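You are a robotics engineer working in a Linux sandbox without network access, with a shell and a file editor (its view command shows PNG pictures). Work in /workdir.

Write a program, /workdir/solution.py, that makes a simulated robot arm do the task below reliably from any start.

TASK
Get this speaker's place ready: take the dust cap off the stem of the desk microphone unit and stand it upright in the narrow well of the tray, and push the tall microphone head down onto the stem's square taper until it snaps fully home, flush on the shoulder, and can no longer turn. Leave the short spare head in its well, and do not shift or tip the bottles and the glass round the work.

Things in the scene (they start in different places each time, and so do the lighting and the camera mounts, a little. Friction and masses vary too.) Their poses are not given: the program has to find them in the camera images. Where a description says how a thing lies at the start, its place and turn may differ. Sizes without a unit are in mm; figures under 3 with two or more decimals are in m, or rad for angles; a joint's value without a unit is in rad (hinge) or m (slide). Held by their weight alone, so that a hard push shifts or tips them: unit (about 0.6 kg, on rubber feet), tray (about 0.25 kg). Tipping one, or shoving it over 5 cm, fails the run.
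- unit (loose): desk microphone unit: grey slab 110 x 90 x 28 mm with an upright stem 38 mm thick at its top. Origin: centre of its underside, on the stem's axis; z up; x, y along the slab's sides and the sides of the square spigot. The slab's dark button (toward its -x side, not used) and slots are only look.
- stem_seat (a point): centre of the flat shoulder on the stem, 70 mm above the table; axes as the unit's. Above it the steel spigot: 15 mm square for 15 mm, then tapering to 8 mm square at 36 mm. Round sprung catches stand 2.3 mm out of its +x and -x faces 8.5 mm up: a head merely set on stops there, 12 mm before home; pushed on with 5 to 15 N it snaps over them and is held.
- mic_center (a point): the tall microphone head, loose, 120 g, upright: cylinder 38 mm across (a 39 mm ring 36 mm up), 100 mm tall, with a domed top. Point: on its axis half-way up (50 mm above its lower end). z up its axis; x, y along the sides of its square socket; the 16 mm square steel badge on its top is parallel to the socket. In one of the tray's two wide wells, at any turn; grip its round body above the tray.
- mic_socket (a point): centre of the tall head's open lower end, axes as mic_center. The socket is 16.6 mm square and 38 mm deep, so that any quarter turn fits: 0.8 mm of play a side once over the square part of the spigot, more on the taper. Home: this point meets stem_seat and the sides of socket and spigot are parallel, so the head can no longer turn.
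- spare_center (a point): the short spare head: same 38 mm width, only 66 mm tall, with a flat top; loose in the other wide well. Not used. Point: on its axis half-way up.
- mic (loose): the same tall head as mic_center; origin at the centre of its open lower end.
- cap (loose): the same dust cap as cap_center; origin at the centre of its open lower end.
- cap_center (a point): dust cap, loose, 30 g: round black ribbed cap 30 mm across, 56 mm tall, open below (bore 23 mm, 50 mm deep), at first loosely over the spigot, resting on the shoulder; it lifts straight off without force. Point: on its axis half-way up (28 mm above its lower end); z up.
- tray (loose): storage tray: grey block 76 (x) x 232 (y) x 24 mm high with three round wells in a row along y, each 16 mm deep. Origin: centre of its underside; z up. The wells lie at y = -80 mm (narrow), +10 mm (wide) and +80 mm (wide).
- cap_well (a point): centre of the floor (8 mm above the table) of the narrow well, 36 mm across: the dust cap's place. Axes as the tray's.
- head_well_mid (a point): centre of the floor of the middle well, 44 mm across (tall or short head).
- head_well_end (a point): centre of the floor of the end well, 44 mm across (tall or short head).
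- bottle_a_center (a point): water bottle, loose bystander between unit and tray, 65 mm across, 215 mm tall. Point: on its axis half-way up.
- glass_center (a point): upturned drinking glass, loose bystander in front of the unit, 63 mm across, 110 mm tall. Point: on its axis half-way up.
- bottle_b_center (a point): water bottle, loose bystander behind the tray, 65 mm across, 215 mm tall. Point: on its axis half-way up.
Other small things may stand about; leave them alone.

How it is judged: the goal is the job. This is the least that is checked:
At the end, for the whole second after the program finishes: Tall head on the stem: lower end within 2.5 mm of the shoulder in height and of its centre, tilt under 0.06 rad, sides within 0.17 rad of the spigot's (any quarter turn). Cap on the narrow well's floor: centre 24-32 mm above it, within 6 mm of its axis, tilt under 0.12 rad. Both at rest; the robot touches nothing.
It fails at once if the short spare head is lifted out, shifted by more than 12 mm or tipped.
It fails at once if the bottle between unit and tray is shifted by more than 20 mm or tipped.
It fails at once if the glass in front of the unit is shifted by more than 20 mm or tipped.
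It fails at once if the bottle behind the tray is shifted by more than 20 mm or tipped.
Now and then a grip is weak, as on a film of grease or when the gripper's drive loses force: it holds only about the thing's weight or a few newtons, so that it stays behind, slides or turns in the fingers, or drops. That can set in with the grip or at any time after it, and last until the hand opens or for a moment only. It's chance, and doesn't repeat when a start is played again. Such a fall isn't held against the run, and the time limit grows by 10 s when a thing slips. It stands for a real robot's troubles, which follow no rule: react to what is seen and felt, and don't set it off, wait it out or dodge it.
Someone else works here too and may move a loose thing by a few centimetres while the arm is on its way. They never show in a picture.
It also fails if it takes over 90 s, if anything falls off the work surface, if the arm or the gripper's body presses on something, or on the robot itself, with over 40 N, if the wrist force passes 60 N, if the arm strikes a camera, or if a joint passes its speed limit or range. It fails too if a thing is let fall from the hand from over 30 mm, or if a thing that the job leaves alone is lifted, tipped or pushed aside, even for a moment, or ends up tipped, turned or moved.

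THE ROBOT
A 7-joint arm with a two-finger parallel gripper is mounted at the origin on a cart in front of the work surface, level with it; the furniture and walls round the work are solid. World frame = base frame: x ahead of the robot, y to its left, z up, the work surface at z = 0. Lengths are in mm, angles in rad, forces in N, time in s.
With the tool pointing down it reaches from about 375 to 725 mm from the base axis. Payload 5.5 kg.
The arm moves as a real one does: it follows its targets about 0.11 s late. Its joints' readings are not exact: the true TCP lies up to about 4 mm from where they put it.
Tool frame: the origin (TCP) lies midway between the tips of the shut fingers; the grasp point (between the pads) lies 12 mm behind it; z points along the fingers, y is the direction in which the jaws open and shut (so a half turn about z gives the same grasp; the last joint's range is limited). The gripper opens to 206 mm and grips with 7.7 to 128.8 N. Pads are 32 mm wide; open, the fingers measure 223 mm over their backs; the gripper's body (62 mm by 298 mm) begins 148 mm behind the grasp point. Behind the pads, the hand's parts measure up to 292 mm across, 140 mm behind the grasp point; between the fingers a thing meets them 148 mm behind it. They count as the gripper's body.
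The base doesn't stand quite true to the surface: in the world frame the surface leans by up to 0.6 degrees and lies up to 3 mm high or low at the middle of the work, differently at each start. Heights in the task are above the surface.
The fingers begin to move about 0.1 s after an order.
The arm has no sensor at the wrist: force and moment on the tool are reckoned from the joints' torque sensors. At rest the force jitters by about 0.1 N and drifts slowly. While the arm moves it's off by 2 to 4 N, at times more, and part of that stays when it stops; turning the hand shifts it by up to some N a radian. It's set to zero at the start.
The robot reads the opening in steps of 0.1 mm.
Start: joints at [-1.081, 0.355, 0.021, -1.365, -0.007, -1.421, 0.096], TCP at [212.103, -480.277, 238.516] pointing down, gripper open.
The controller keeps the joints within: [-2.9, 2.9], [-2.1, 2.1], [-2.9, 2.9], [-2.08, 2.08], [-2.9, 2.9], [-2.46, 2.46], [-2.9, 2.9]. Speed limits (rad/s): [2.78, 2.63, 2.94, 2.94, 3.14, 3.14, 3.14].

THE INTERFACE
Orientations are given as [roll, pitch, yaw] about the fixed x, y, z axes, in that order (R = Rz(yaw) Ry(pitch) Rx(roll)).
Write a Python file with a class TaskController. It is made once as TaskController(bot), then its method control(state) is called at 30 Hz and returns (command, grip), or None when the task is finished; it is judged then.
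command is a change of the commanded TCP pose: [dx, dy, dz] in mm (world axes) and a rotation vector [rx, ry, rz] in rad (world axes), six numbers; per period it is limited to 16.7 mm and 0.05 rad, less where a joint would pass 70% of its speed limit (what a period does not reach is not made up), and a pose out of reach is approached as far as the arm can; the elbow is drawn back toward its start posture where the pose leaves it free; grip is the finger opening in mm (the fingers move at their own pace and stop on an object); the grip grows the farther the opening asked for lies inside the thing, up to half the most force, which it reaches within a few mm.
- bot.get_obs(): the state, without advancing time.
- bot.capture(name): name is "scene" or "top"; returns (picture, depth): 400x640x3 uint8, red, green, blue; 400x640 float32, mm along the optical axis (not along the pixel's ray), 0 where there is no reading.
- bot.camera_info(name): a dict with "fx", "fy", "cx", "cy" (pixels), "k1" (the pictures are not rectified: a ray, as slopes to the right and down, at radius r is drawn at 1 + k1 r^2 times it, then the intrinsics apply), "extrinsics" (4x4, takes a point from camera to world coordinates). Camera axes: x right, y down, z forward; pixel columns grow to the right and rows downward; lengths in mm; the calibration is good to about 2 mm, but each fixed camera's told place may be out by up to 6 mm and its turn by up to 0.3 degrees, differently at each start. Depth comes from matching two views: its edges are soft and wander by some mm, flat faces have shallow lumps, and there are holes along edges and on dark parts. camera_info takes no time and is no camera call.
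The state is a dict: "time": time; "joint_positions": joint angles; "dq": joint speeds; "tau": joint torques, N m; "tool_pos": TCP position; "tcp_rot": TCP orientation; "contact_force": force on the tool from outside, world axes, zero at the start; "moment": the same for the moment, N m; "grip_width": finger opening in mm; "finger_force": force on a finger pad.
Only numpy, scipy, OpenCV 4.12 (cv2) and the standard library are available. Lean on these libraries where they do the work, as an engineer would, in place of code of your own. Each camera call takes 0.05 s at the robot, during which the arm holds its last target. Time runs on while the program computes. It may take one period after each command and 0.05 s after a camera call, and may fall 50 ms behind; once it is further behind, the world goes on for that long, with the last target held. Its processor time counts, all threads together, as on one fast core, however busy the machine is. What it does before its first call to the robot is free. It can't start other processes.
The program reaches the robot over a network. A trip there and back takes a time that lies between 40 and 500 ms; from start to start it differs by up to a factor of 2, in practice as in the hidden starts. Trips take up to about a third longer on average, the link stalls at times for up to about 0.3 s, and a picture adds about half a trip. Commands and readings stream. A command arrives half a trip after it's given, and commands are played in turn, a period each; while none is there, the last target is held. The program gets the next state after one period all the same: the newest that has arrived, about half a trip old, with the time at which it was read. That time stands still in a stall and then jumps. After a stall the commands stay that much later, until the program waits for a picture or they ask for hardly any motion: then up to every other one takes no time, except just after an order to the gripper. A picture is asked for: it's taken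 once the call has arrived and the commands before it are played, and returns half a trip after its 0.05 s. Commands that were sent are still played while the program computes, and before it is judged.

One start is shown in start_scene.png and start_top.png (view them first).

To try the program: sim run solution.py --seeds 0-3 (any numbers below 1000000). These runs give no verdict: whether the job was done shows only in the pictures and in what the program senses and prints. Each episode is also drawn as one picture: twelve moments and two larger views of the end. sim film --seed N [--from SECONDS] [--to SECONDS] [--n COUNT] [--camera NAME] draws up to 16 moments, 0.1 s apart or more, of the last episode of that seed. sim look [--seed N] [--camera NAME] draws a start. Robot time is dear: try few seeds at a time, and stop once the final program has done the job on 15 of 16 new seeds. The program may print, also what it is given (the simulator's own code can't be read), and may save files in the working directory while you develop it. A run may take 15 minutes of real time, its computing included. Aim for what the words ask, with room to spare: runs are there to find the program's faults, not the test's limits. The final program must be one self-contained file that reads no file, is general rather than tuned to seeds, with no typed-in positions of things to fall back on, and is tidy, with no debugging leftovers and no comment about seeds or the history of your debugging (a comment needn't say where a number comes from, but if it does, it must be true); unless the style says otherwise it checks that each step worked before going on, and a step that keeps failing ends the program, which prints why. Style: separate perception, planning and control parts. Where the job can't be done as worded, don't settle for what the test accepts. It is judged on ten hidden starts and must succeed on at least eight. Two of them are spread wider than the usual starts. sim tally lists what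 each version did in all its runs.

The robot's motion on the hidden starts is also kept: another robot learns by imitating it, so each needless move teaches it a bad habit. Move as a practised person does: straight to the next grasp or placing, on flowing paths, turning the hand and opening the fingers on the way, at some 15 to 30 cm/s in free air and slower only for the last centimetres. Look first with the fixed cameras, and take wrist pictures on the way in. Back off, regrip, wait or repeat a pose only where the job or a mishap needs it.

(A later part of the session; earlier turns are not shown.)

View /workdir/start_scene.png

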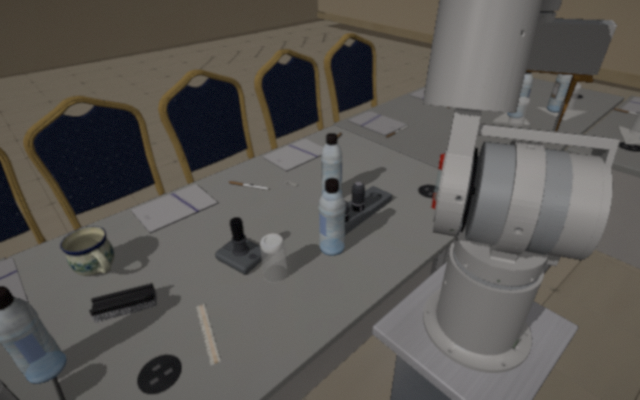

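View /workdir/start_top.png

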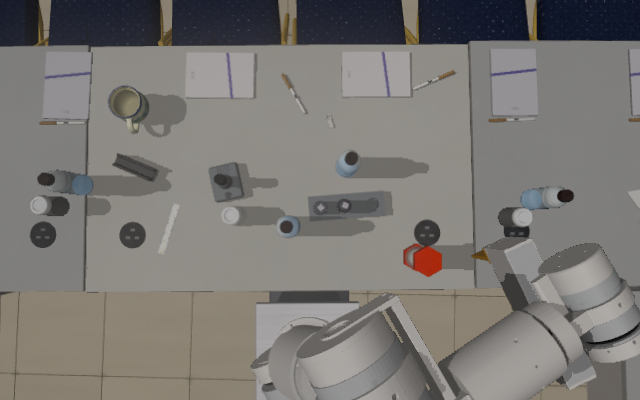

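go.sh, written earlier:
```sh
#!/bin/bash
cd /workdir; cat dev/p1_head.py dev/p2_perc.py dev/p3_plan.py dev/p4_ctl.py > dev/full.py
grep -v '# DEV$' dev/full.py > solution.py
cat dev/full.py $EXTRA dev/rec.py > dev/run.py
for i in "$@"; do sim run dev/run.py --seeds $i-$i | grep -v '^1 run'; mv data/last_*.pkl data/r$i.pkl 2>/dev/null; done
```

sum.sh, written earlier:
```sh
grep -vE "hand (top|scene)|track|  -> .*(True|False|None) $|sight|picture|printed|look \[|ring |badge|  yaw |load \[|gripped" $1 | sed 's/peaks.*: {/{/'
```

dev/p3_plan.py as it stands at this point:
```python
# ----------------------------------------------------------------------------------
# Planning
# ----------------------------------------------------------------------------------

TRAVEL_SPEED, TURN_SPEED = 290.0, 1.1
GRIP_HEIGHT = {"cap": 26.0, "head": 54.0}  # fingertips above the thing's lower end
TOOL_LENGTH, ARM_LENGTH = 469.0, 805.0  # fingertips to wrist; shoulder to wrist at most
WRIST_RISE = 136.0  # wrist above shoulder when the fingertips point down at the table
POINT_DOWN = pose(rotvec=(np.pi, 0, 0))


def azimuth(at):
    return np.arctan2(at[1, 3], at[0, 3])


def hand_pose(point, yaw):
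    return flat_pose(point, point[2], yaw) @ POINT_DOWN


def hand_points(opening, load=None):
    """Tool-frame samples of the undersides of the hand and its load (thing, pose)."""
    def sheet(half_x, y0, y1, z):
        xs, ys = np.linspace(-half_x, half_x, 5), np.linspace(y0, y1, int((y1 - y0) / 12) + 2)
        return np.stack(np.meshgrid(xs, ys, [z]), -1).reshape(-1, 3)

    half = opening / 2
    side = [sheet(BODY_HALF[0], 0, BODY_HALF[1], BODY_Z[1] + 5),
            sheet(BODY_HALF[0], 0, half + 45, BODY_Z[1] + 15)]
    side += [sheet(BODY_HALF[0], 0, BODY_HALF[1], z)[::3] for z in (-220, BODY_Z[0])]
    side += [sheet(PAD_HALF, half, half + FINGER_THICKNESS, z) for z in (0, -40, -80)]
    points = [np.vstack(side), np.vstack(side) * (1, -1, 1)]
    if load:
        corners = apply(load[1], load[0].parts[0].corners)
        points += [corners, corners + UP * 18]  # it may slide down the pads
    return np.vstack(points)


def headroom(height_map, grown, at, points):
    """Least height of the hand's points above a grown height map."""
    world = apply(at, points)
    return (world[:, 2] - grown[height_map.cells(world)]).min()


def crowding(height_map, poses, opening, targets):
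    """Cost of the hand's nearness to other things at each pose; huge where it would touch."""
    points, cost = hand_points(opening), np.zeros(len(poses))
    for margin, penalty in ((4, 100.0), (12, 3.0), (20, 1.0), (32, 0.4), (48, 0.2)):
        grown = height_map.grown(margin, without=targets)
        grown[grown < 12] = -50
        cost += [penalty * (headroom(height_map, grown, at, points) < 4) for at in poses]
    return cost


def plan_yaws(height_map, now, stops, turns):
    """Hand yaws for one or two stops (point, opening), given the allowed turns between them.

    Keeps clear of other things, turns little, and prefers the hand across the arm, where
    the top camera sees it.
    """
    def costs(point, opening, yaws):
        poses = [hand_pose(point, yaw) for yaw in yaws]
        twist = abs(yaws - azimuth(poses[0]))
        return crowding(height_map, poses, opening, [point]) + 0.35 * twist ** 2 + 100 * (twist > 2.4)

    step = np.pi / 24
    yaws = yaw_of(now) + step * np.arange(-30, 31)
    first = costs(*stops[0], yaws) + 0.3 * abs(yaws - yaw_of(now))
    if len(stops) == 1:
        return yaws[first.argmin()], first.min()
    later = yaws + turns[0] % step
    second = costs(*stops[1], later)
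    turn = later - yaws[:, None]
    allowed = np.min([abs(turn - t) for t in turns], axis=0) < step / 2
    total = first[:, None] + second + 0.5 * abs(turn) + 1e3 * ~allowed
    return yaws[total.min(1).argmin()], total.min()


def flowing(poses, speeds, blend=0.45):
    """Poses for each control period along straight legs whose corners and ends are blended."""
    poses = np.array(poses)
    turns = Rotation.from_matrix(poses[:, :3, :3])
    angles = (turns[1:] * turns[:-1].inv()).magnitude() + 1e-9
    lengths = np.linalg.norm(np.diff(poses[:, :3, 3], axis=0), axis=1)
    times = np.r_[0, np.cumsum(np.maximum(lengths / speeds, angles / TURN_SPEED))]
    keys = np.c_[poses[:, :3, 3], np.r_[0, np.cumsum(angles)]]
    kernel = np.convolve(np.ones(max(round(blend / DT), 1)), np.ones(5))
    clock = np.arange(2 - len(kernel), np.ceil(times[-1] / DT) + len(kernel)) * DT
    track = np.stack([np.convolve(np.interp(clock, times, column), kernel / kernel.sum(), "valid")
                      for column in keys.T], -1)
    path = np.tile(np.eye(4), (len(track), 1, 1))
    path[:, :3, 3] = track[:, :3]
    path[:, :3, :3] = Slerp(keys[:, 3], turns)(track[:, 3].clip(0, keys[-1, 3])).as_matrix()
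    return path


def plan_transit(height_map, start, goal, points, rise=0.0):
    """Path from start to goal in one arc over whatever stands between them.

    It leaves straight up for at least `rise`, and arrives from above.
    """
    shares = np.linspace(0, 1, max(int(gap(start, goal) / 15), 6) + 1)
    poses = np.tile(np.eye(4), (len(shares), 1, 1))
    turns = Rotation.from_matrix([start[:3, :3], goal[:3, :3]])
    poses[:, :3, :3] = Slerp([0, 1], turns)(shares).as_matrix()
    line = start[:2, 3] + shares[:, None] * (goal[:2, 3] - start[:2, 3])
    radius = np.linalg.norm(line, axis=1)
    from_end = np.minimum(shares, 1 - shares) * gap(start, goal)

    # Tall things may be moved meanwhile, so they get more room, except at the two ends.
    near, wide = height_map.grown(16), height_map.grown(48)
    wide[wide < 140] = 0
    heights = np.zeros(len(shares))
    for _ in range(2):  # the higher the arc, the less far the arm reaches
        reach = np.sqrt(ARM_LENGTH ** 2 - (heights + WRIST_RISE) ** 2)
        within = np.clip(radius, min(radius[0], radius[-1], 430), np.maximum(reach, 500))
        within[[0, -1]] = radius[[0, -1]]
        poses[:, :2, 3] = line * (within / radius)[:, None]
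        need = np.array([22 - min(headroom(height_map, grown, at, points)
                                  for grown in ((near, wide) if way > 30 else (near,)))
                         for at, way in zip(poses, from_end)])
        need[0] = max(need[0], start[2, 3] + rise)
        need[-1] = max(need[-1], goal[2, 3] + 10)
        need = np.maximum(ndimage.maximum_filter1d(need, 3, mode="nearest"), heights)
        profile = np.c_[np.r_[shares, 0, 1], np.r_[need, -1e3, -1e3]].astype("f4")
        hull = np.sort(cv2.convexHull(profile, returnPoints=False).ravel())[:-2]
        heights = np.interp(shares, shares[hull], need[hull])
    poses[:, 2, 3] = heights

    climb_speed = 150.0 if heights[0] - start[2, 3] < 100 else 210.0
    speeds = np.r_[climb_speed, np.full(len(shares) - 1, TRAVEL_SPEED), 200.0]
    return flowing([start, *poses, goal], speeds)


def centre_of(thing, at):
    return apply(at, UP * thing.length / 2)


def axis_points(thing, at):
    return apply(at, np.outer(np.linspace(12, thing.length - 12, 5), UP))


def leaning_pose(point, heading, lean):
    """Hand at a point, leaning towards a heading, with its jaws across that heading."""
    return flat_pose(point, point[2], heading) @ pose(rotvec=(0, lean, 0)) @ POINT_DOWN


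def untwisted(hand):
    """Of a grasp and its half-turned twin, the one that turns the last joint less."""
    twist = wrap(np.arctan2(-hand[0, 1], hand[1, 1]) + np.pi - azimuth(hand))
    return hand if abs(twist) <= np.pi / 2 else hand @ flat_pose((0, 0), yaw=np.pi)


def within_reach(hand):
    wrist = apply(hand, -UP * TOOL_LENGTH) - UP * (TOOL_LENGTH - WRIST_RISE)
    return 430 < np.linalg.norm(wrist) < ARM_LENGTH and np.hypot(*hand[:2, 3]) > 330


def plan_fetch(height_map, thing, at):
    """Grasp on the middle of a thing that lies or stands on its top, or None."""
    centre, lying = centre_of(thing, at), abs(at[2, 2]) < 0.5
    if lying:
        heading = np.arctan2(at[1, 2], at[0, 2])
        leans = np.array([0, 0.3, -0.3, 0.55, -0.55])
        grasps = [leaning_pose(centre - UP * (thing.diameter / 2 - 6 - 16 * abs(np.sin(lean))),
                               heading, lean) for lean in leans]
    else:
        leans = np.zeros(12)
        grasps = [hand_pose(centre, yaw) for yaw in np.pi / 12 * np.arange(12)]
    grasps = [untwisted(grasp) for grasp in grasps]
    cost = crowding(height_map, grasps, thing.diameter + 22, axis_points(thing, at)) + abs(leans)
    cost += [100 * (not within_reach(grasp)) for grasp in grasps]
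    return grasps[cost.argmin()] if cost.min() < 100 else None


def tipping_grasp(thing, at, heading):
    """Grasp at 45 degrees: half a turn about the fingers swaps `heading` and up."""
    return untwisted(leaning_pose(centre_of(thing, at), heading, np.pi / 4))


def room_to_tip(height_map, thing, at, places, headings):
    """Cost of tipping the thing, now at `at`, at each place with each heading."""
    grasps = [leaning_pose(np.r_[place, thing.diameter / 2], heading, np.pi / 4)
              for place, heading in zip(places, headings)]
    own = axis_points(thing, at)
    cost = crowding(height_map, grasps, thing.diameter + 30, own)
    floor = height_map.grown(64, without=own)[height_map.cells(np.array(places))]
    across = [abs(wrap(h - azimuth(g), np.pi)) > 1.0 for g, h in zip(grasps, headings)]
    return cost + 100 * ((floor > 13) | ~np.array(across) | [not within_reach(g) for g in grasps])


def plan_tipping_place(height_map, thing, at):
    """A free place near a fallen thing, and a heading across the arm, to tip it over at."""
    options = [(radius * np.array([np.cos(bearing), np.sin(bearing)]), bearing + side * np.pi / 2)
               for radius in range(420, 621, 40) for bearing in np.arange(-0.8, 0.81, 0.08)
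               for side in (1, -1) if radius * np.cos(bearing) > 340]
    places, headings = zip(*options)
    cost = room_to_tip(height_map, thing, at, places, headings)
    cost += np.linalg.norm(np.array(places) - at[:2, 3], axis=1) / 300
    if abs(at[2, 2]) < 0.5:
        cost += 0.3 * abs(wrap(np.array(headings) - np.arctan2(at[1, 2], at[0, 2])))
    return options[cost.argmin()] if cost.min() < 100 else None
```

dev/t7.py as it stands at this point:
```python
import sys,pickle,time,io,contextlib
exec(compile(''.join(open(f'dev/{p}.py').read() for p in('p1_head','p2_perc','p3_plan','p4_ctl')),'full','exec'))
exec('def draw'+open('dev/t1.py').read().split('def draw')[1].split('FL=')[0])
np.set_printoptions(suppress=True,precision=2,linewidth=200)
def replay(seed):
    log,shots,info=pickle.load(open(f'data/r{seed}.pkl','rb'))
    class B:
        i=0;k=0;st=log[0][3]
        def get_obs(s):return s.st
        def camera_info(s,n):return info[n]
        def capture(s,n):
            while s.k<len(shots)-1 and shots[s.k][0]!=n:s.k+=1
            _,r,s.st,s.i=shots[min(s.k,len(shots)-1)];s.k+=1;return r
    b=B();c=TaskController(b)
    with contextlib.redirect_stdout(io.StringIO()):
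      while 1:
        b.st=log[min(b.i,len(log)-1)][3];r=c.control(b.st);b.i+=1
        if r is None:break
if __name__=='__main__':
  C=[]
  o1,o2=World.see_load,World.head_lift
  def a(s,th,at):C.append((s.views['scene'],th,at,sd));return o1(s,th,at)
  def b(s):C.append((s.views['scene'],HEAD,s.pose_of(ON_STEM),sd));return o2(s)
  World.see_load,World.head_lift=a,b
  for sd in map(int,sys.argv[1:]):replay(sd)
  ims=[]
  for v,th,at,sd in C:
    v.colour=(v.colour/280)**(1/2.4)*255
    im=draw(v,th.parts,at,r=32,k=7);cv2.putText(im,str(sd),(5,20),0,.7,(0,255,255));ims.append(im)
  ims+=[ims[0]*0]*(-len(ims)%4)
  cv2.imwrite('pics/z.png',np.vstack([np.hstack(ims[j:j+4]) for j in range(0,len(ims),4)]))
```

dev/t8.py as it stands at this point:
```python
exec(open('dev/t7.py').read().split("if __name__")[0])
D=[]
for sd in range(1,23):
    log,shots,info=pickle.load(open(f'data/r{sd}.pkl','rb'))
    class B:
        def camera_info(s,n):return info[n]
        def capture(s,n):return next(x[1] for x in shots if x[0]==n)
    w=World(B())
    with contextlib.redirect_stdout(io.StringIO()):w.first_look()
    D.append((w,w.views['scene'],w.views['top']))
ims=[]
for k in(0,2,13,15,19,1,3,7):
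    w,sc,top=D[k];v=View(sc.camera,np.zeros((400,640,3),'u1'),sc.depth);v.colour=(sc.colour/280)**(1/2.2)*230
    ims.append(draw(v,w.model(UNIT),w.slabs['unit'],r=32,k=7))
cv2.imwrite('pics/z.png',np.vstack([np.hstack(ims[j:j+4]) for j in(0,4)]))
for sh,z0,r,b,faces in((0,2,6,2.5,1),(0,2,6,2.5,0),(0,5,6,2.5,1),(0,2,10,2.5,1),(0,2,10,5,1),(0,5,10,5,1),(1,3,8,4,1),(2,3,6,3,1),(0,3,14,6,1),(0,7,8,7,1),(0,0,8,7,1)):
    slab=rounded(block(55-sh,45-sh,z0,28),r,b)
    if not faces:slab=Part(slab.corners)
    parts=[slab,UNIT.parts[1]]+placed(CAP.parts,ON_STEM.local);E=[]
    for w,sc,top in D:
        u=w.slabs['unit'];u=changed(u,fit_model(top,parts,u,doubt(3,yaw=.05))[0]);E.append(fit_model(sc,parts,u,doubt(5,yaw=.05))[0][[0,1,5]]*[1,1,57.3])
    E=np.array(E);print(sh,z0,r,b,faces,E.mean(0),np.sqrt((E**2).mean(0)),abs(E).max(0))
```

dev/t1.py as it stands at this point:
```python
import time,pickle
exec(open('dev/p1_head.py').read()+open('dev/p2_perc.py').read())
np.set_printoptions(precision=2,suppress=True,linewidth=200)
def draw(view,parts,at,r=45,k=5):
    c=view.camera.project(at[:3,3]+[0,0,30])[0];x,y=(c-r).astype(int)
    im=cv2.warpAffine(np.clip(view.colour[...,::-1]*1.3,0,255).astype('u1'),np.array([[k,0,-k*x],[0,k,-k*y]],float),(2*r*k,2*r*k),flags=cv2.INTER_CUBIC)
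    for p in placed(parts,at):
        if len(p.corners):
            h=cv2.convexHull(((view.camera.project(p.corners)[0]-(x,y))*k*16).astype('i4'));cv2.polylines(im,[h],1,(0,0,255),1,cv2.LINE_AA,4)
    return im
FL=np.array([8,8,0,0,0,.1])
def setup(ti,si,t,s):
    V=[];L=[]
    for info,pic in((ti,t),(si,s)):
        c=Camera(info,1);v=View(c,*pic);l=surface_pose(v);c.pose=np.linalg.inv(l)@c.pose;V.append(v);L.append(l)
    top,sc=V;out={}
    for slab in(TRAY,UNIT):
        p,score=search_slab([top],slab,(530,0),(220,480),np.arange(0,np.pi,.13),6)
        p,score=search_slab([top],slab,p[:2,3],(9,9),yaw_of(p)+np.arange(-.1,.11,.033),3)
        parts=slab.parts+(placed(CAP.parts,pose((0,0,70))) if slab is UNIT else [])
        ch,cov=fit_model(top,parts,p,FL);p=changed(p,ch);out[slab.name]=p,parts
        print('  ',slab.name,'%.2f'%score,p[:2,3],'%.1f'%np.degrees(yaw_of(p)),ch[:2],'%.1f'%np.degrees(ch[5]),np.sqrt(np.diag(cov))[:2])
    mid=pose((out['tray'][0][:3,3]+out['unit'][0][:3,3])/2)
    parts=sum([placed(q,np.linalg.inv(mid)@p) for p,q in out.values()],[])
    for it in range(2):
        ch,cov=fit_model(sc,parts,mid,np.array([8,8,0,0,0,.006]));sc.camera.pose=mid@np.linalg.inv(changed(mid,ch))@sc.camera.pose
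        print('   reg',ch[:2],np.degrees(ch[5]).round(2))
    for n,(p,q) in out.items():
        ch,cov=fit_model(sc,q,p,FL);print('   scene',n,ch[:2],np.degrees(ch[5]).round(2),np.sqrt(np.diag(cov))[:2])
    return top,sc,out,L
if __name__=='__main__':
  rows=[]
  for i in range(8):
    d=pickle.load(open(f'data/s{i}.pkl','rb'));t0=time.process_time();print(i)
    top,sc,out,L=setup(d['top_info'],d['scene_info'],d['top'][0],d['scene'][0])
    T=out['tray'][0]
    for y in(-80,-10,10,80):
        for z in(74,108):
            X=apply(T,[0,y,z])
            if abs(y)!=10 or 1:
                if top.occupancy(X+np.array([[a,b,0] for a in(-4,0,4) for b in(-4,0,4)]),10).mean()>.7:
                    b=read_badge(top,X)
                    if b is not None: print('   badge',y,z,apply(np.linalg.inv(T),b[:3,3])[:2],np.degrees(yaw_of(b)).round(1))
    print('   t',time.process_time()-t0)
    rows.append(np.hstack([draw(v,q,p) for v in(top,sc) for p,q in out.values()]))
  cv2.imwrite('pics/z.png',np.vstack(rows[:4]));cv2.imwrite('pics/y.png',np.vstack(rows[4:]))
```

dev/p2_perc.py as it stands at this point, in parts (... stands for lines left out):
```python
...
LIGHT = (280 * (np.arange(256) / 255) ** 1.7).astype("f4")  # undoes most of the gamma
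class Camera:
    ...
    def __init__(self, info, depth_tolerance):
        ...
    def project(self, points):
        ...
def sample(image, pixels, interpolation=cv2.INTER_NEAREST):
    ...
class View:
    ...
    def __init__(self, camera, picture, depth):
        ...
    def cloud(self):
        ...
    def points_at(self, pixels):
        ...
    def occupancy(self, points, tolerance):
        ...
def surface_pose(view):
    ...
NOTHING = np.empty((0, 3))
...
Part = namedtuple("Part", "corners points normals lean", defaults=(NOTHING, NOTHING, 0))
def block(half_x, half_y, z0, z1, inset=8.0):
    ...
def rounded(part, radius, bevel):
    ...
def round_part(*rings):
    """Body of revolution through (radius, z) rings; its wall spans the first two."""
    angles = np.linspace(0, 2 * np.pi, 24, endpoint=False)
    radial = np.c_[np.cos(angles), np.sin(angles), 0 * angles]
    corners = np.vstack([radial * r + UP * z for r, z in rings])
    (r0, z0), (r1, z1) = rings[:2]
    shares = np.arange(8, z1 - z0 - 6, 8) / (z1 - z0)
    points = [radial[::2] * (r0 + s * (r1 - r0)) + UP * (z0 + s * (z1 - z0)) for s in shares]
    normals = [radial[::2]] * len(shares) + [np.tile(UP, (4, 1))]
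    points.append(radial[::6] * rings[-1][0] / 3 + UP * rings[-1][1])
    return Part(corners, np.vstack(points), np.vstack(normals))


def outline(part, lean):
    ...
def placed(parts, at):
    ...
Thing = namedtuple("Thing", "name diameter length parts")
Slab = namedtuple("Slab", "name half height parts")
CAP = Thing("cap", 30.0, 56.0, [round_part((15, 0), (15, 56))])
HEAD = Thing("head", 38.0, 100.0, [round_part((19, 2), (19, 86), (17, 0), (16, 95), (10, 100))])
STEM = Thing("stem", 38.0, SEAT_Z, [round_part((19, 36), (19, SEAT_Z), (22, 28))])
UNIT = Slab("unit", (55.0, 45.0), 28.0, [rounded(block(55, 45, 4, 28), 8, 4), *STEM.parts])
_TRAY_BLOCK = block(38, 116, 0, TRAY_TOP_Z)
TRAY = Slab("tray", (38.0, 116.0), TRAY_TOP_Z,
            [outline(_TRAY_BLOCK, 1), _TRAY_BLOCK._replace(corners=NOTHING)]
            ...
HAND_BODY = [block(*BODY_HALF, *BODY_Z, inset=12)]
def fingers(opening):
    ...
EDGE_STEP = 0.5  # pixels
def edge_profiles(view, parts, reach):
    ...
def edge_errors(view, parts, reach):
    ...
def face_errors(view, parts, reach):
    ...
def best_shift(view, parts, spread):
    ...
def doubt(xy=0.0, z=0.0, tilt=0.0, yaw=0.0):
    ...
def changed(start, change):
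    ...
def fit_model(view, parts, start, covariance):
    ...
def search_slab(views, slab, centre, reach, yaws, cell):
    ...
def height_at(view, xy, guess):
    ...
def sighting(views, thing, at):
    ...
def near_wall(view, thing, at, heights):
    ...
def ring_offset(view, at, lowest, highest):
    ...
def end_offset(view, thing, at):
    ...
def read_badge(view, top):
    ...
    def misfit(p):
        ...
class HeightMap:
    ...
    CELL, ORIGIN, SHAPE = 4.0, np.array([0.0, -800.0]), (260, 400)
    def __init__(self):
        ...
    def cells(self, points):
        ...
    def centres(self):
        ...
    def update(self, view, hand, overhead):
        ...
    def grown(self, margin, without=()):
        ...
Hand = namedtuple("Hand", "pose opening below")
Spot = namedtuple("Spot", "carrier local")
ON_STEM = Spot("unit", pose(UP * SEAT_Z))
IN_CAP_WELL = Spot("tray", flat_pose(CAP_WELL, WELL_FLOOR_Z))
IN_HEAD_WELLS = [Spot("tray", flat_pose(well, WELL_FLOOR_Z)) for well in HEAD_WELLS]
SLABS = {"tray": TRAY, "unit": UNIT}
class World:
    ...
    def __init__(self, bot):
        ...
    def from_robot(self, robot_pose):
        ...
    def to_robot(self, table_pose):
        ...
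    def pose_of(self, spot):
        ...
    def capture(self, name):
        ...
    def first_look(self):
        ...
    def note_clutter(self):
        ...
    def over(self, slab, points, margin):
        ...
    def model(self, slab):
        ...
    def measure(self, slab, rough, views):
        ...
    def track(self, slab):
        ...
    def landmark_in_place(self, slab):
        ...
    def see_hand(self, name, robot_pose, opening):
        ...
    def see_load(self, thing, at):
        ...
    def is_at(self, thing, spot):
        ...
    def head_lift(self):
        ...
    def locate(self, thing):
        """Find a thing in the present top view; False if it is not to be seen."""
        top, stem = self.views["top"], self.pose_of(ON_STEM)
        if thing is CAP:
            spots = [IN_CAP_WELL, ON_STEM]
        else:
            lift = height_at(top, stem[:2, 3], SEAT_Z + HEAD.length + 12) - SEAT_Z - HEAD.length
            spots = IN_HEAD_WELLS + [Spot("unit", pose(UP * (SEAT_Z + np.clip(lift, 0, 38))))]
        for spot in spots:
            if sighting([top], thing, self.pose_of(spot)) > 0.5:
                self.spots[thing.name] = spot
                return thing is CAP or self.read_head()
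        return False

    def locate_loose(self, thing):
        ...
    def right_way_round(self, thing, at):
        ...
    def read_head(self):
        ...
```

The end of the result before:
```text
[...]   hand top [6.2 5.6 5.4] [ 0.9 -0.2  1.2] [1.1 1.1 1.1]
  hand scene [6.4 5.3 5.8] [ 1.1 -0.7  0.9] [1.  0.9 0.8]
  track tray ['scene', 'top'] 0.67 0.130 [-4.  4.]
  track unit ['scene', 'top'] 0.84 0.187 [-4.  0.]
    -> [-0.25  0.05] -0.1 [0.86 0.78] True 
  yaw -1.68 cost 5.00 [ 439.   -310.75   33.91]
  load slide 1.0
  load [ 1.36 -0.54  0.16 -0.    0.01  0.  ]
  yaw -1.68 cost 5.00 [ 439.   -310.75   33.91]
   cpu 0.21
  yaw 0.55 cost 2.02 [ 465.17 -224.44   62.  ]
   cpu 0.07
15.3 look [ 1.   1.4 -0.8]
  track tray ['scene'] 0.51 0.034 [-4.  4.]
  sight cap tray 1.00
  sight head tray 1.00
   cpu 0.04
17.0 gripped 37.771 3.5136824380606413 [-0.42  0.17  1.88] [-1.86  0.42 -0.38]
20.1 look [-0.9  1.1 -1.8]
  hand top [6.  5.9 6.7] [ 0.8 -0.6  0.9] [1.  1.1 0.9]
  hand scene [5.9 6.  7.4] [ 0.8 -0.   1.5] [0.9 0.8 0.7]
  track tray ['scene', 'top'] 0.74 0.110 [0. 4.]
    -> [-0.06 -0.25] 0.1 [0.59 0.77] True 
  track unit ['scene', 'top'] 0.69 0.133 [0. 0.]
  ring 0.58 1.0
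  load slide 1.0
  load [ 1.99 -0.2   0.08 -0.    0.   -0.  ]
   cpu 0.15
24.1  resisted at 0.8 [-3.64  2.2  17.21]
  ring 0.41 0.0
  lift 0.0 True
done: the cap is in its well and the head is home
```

```bash
cd /workdir; python3 - <<'E'
s=open('dev/p3_plan.py').read()
s=s.replace('''def crowding(height_map, poses, opening, targets):
    """Cost of the hand's nearness to other things at each pose; huge where it would touch."""''','''def crowding(height_map, poses, opening, targets, ignore_below=TRAY_TOP_Z + 16):
    """Cost of the hand's nearness to other things at each pose; 100 or more if it would touch."""''')
s=s.replace("grown[grown < 12] = -50","grown[grown < ignore_below] = -50")
s=s.replace("axis_points(thing, at)) + abs(leans)","axis_points(thing, at), 14) + abs(leans)").replace("thing.diameter + 30, own)","thing.diameter + 30, own, 14)")
open('dev/p3_plan.py','w').write(s)
E
cat > dev/inj.tpl <<'E'


FAULTS = @@
_T = TaskController
class TaskController(_T):
    since = None; bias = None
    def control(s, st):
        r = _T.control(s, st)
        if r is None: return r
        if s.load is None:
            if s.since is not None and s.fired: FAULTS.pop(s.name, None)
            s.since = None; return r
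        if s.since is None: s.since = 0; s.name = s.load.thing.name; s.fired = False
        s.since += DT; f = FAULTS.get(s.name)
        if f and f[0] == 'open' and f[1] <= s.since < f[2]:
            s.fired = True; return r[0], r[1] + f[3]
        return r
    def check_grasp(s):
        _T.check_grasp(s); f = FAULTS.get(s.load.thing.name)
        if f and f[0] == 'off':
            if not s.fired: s.load = Load(s.load.thing, np.linalg.inv(s.arm.measured) @ shifted(s.arm.measured @ s.load.held, -np.array([f[1], f[2], 0.])))
            s.fired = True
E
cat > dev/inj.sh <<'E'
cd /workdir; f="$1"; shift; sed "s/@@/$f/" dev/inj.tpl > dev/inj.py; EXTRA=dev/inj.py dev/go.sh "$@" > log.txt; sh dev/sum.sh log.txt
E
bash dev/inj.sh "{'cap':('off',4.5,-3),'head':('off',-4,6.5)}" 23;  bash dev/inj.sh "{'cap':('open',0,9,1.2),'head':('open',6.2,19,0.72)}" 24;  bash dev/inj.sh "{'cap':('open',1.5,9,2)}" 25; bash dev/inj.sh "{'head':('open',1.2,9,2)}" 26
```

```text
seed 23: ran (1.96 s)
  {'wrist_N': 0.05, 'joint_speed': 0.0}
    giving up: the head is not to be seen
seed 24: ran (25.54 s, 0.28 s of it while the program computed)
  {'wrist_N': 3.55, 'joint_speed': 0.28}
    /workdir/dev/run.py:377: RuntimeWarning: Mean of empty slice.
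      votes.append(view.occupancy(points[facing & upper], 12).mean())
    numpy/_core/_methods.py:144: RuntimeWarning: invalid value encountered in divide
      ret = ret.dtype.type(ret / rcount)
      load slide None
    the unit is hidden from here
    Traceback (most recent call last):
      File "/workdir/dev/run.py", line 1482, in control
        try: r = super().control(st)
                 ~~~~~~~~~~~~~~~^^^^
      File "/workdir/dev/run.py", line 1452, in control
        r = _T.control(s, st)
      File "/workdir/dev/run.py", line 1047, in control
        return next(self.commands), self.arm.grip
               ~~~~^^^^^^^^^^^^^^^
      File "/workdir/dev/run.py", line 1066, in job
        yield from put()
      File "/workdir/dev/run.py", line 1365, in seat_head
        self.check_grasp()
        ~~~~~~~~~~~~~~~~^^
      File "/workdir/dev/run.py", line 1463, in check_grasp
        _T.check_grasp(s); f = FAULTS.get(s.load.thing.name)
        ~~~~~~~~~~~~~~^^^
      File "/workdir/dev/run.py", line 1242, in check_grasp
        seen = self.world.see_load(thing, at)
      File "/workdir/dev/run.py", line 625, in see_load
        view = self.views["scene"]
               ~~~~~~~~~~^^^^^^^^^
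    KeyError: 'scene'
seed 25: ran (2.0 s, 0.07 s of it while the program computed)
  {'wrist_N': 0.1, 'joint_speed': 0.0}
    giving up: the head is not to be seen
seed 26: ran (2.07 s, 0.05 s of it while the program computed)
  {'wrist_N': 0.04, 'joint_speed': 0.0}
    giving up: the head is not to be seen
```

```bash
cd /workdir; cat > dev/t11.py <<'E'
exec(open('dev/t7.py').read().split("if __name__")[0])
ims=[]
for sd in (23,25,26):
    log,shots,info=pickle.load(open(f'data/r{sd}.pkl','rb'))
    class B:
        def camera_info(s,n):return info[n]
        def capture(s,n):return next(x[1] for x in shots if x[0]==n)
    w=World(B())
    try:w.first_look()
    except Failure as e:print(e)
    top=w.views['top'];print([sighting([top],HEAD,w.pose_of(s)) for s in IN_HEAD_WELLS],[height_at(top,w.pose_of(s)[:2,3],108) for s in IN_HEAD_WELLS])
    top.colour=shots[0][1][0];ims.append(draw(top,w.model(TRAY),w.slabs['tray'],r=50,k=6))
cv2.imwrite('pics/z.png',np.hstack(ims))
E
python3 dev/t11.py
```

View /workdir/pics/z.png

```text
the head is not to be seen
[np.float32(-1.0), np.float32(1.0)] [np.float64(75.03035290832122), np.float64(108.31369033928308)]
the head is not to be seen
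[np.float32(1.0), np.float32(-1.0)] [np.float64(107.90727546502194), np.float64(71.4078628544396)]
the head is not to be seen
[np.float32(-1.0), np.float32(0.5)] [np.float64(71.44490190159468), np.float64(102.86769055310901)]
```

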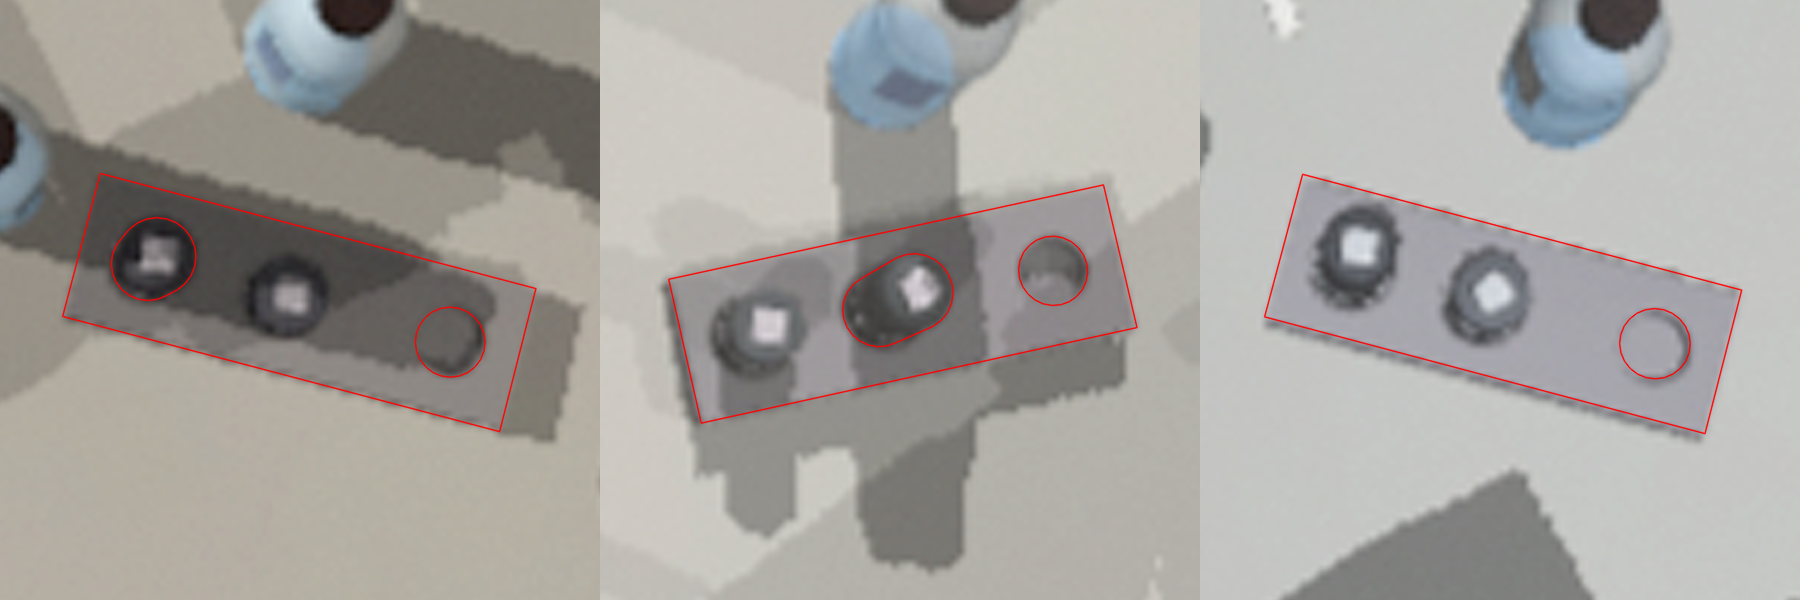

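```bash
cd /workdir; cat > dev/probe2.py <<'E'
import pickle,os,time
class TaskController:
    def __init__(s,bot):
        sh=[(c,bot.capture(c),bot.get_obs(),0) for c in('top','scene')]
        pickle.dump(([(0,0,0,bot.get_obs())],sh,{c:bot.camera_info(c) for c in('top','scene')}),open('/workdir/data/last_p.pkl','wb'))
    def control(s,st): return None
E
for i in $(seq 100 139); do sim run dev/probe2.py --seeds $i-$i >/dev/null; mv data/last_p.pkl data/r$i.pkl; done
python3 - <<'E'
s=open('dev/p2_perc.py').read()
def rep(a,b):
    global s
    assert a in s,a
    s=s.replace(a,b)
rep('''    normals = [radial[::2]] * len(shares) + [np.tile(UP, (4, 1))]
    points.append(radial[::6] * rings[-1][0] / 3 + UP * rings[-1][1])''','''    normals = [radial[::2]] * len(shares) + [np.tile(UP, (8, 1))]
    points.append(radial[::3] * 4 + UP * corners[:, 2].max())''')
rep('''            if sighting([top], thing, self.pose_of(spot)) > 0.5:
''','''            summit = apply(self.pose_of(spot), UP * thing.length)
            if abs(height_at(top, summit[:2], summit[2]) - summit[2]) < 12:
''')
open('dev/p2_perc.py','w').write(s)
E
cat > dev/t12.py <<'E'
exec(open('dev/t7.py').read().split("if __name__")[0])
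ims=[];ob=read_badge;last=[0]
def read_badge(v,t):
    r=ob(v,t);last[0]=(v,t,r);return r
for sd in [*range(1,27),*range(100,140)]:
    log,shots,info=pickle.load(open(f'data/r{sd}.pkl','rb'))
    class B:
        def camera_info(s,n):return info[n]
        def capture(s,n):return next(x[1] for x in shots if x[0]==n)
    w=World(B());last[0]=None
    try:
        with contextlib.redirect_stdout(io.StringIO()):w.first_look()
    except Failure as e:print(sd,e)
    if last[0] is None:continue
    v,t,r=last[0];v.colour=shots[0][1][0]
    sq=[Part(np.array([[x,y,30.] for x in(-8,8) for y in(-8,8)]))] if r is not None else []
    im=draw(v,sq,shifted(r if r is not None else pose(t),-30*UP),r=7,k=12);cv2.putText(im,str(sd),(2,14),0,.5,(0,255,255));ims.append(im)
ims+=[ims[0]*0]*(-len(ims)%11)
cv2.imwrite('pics/z.png',np.vstack([np.hstack(ims[j:j+11]) for j in range(0,len(ims),11)]))
E
OPENBLAS_NUM_THREADS=1 python3 dev/t12.py
```

View /workdir/pics/z.png

```text
23 the head is not to be seen
25 the head is not to be seen
```

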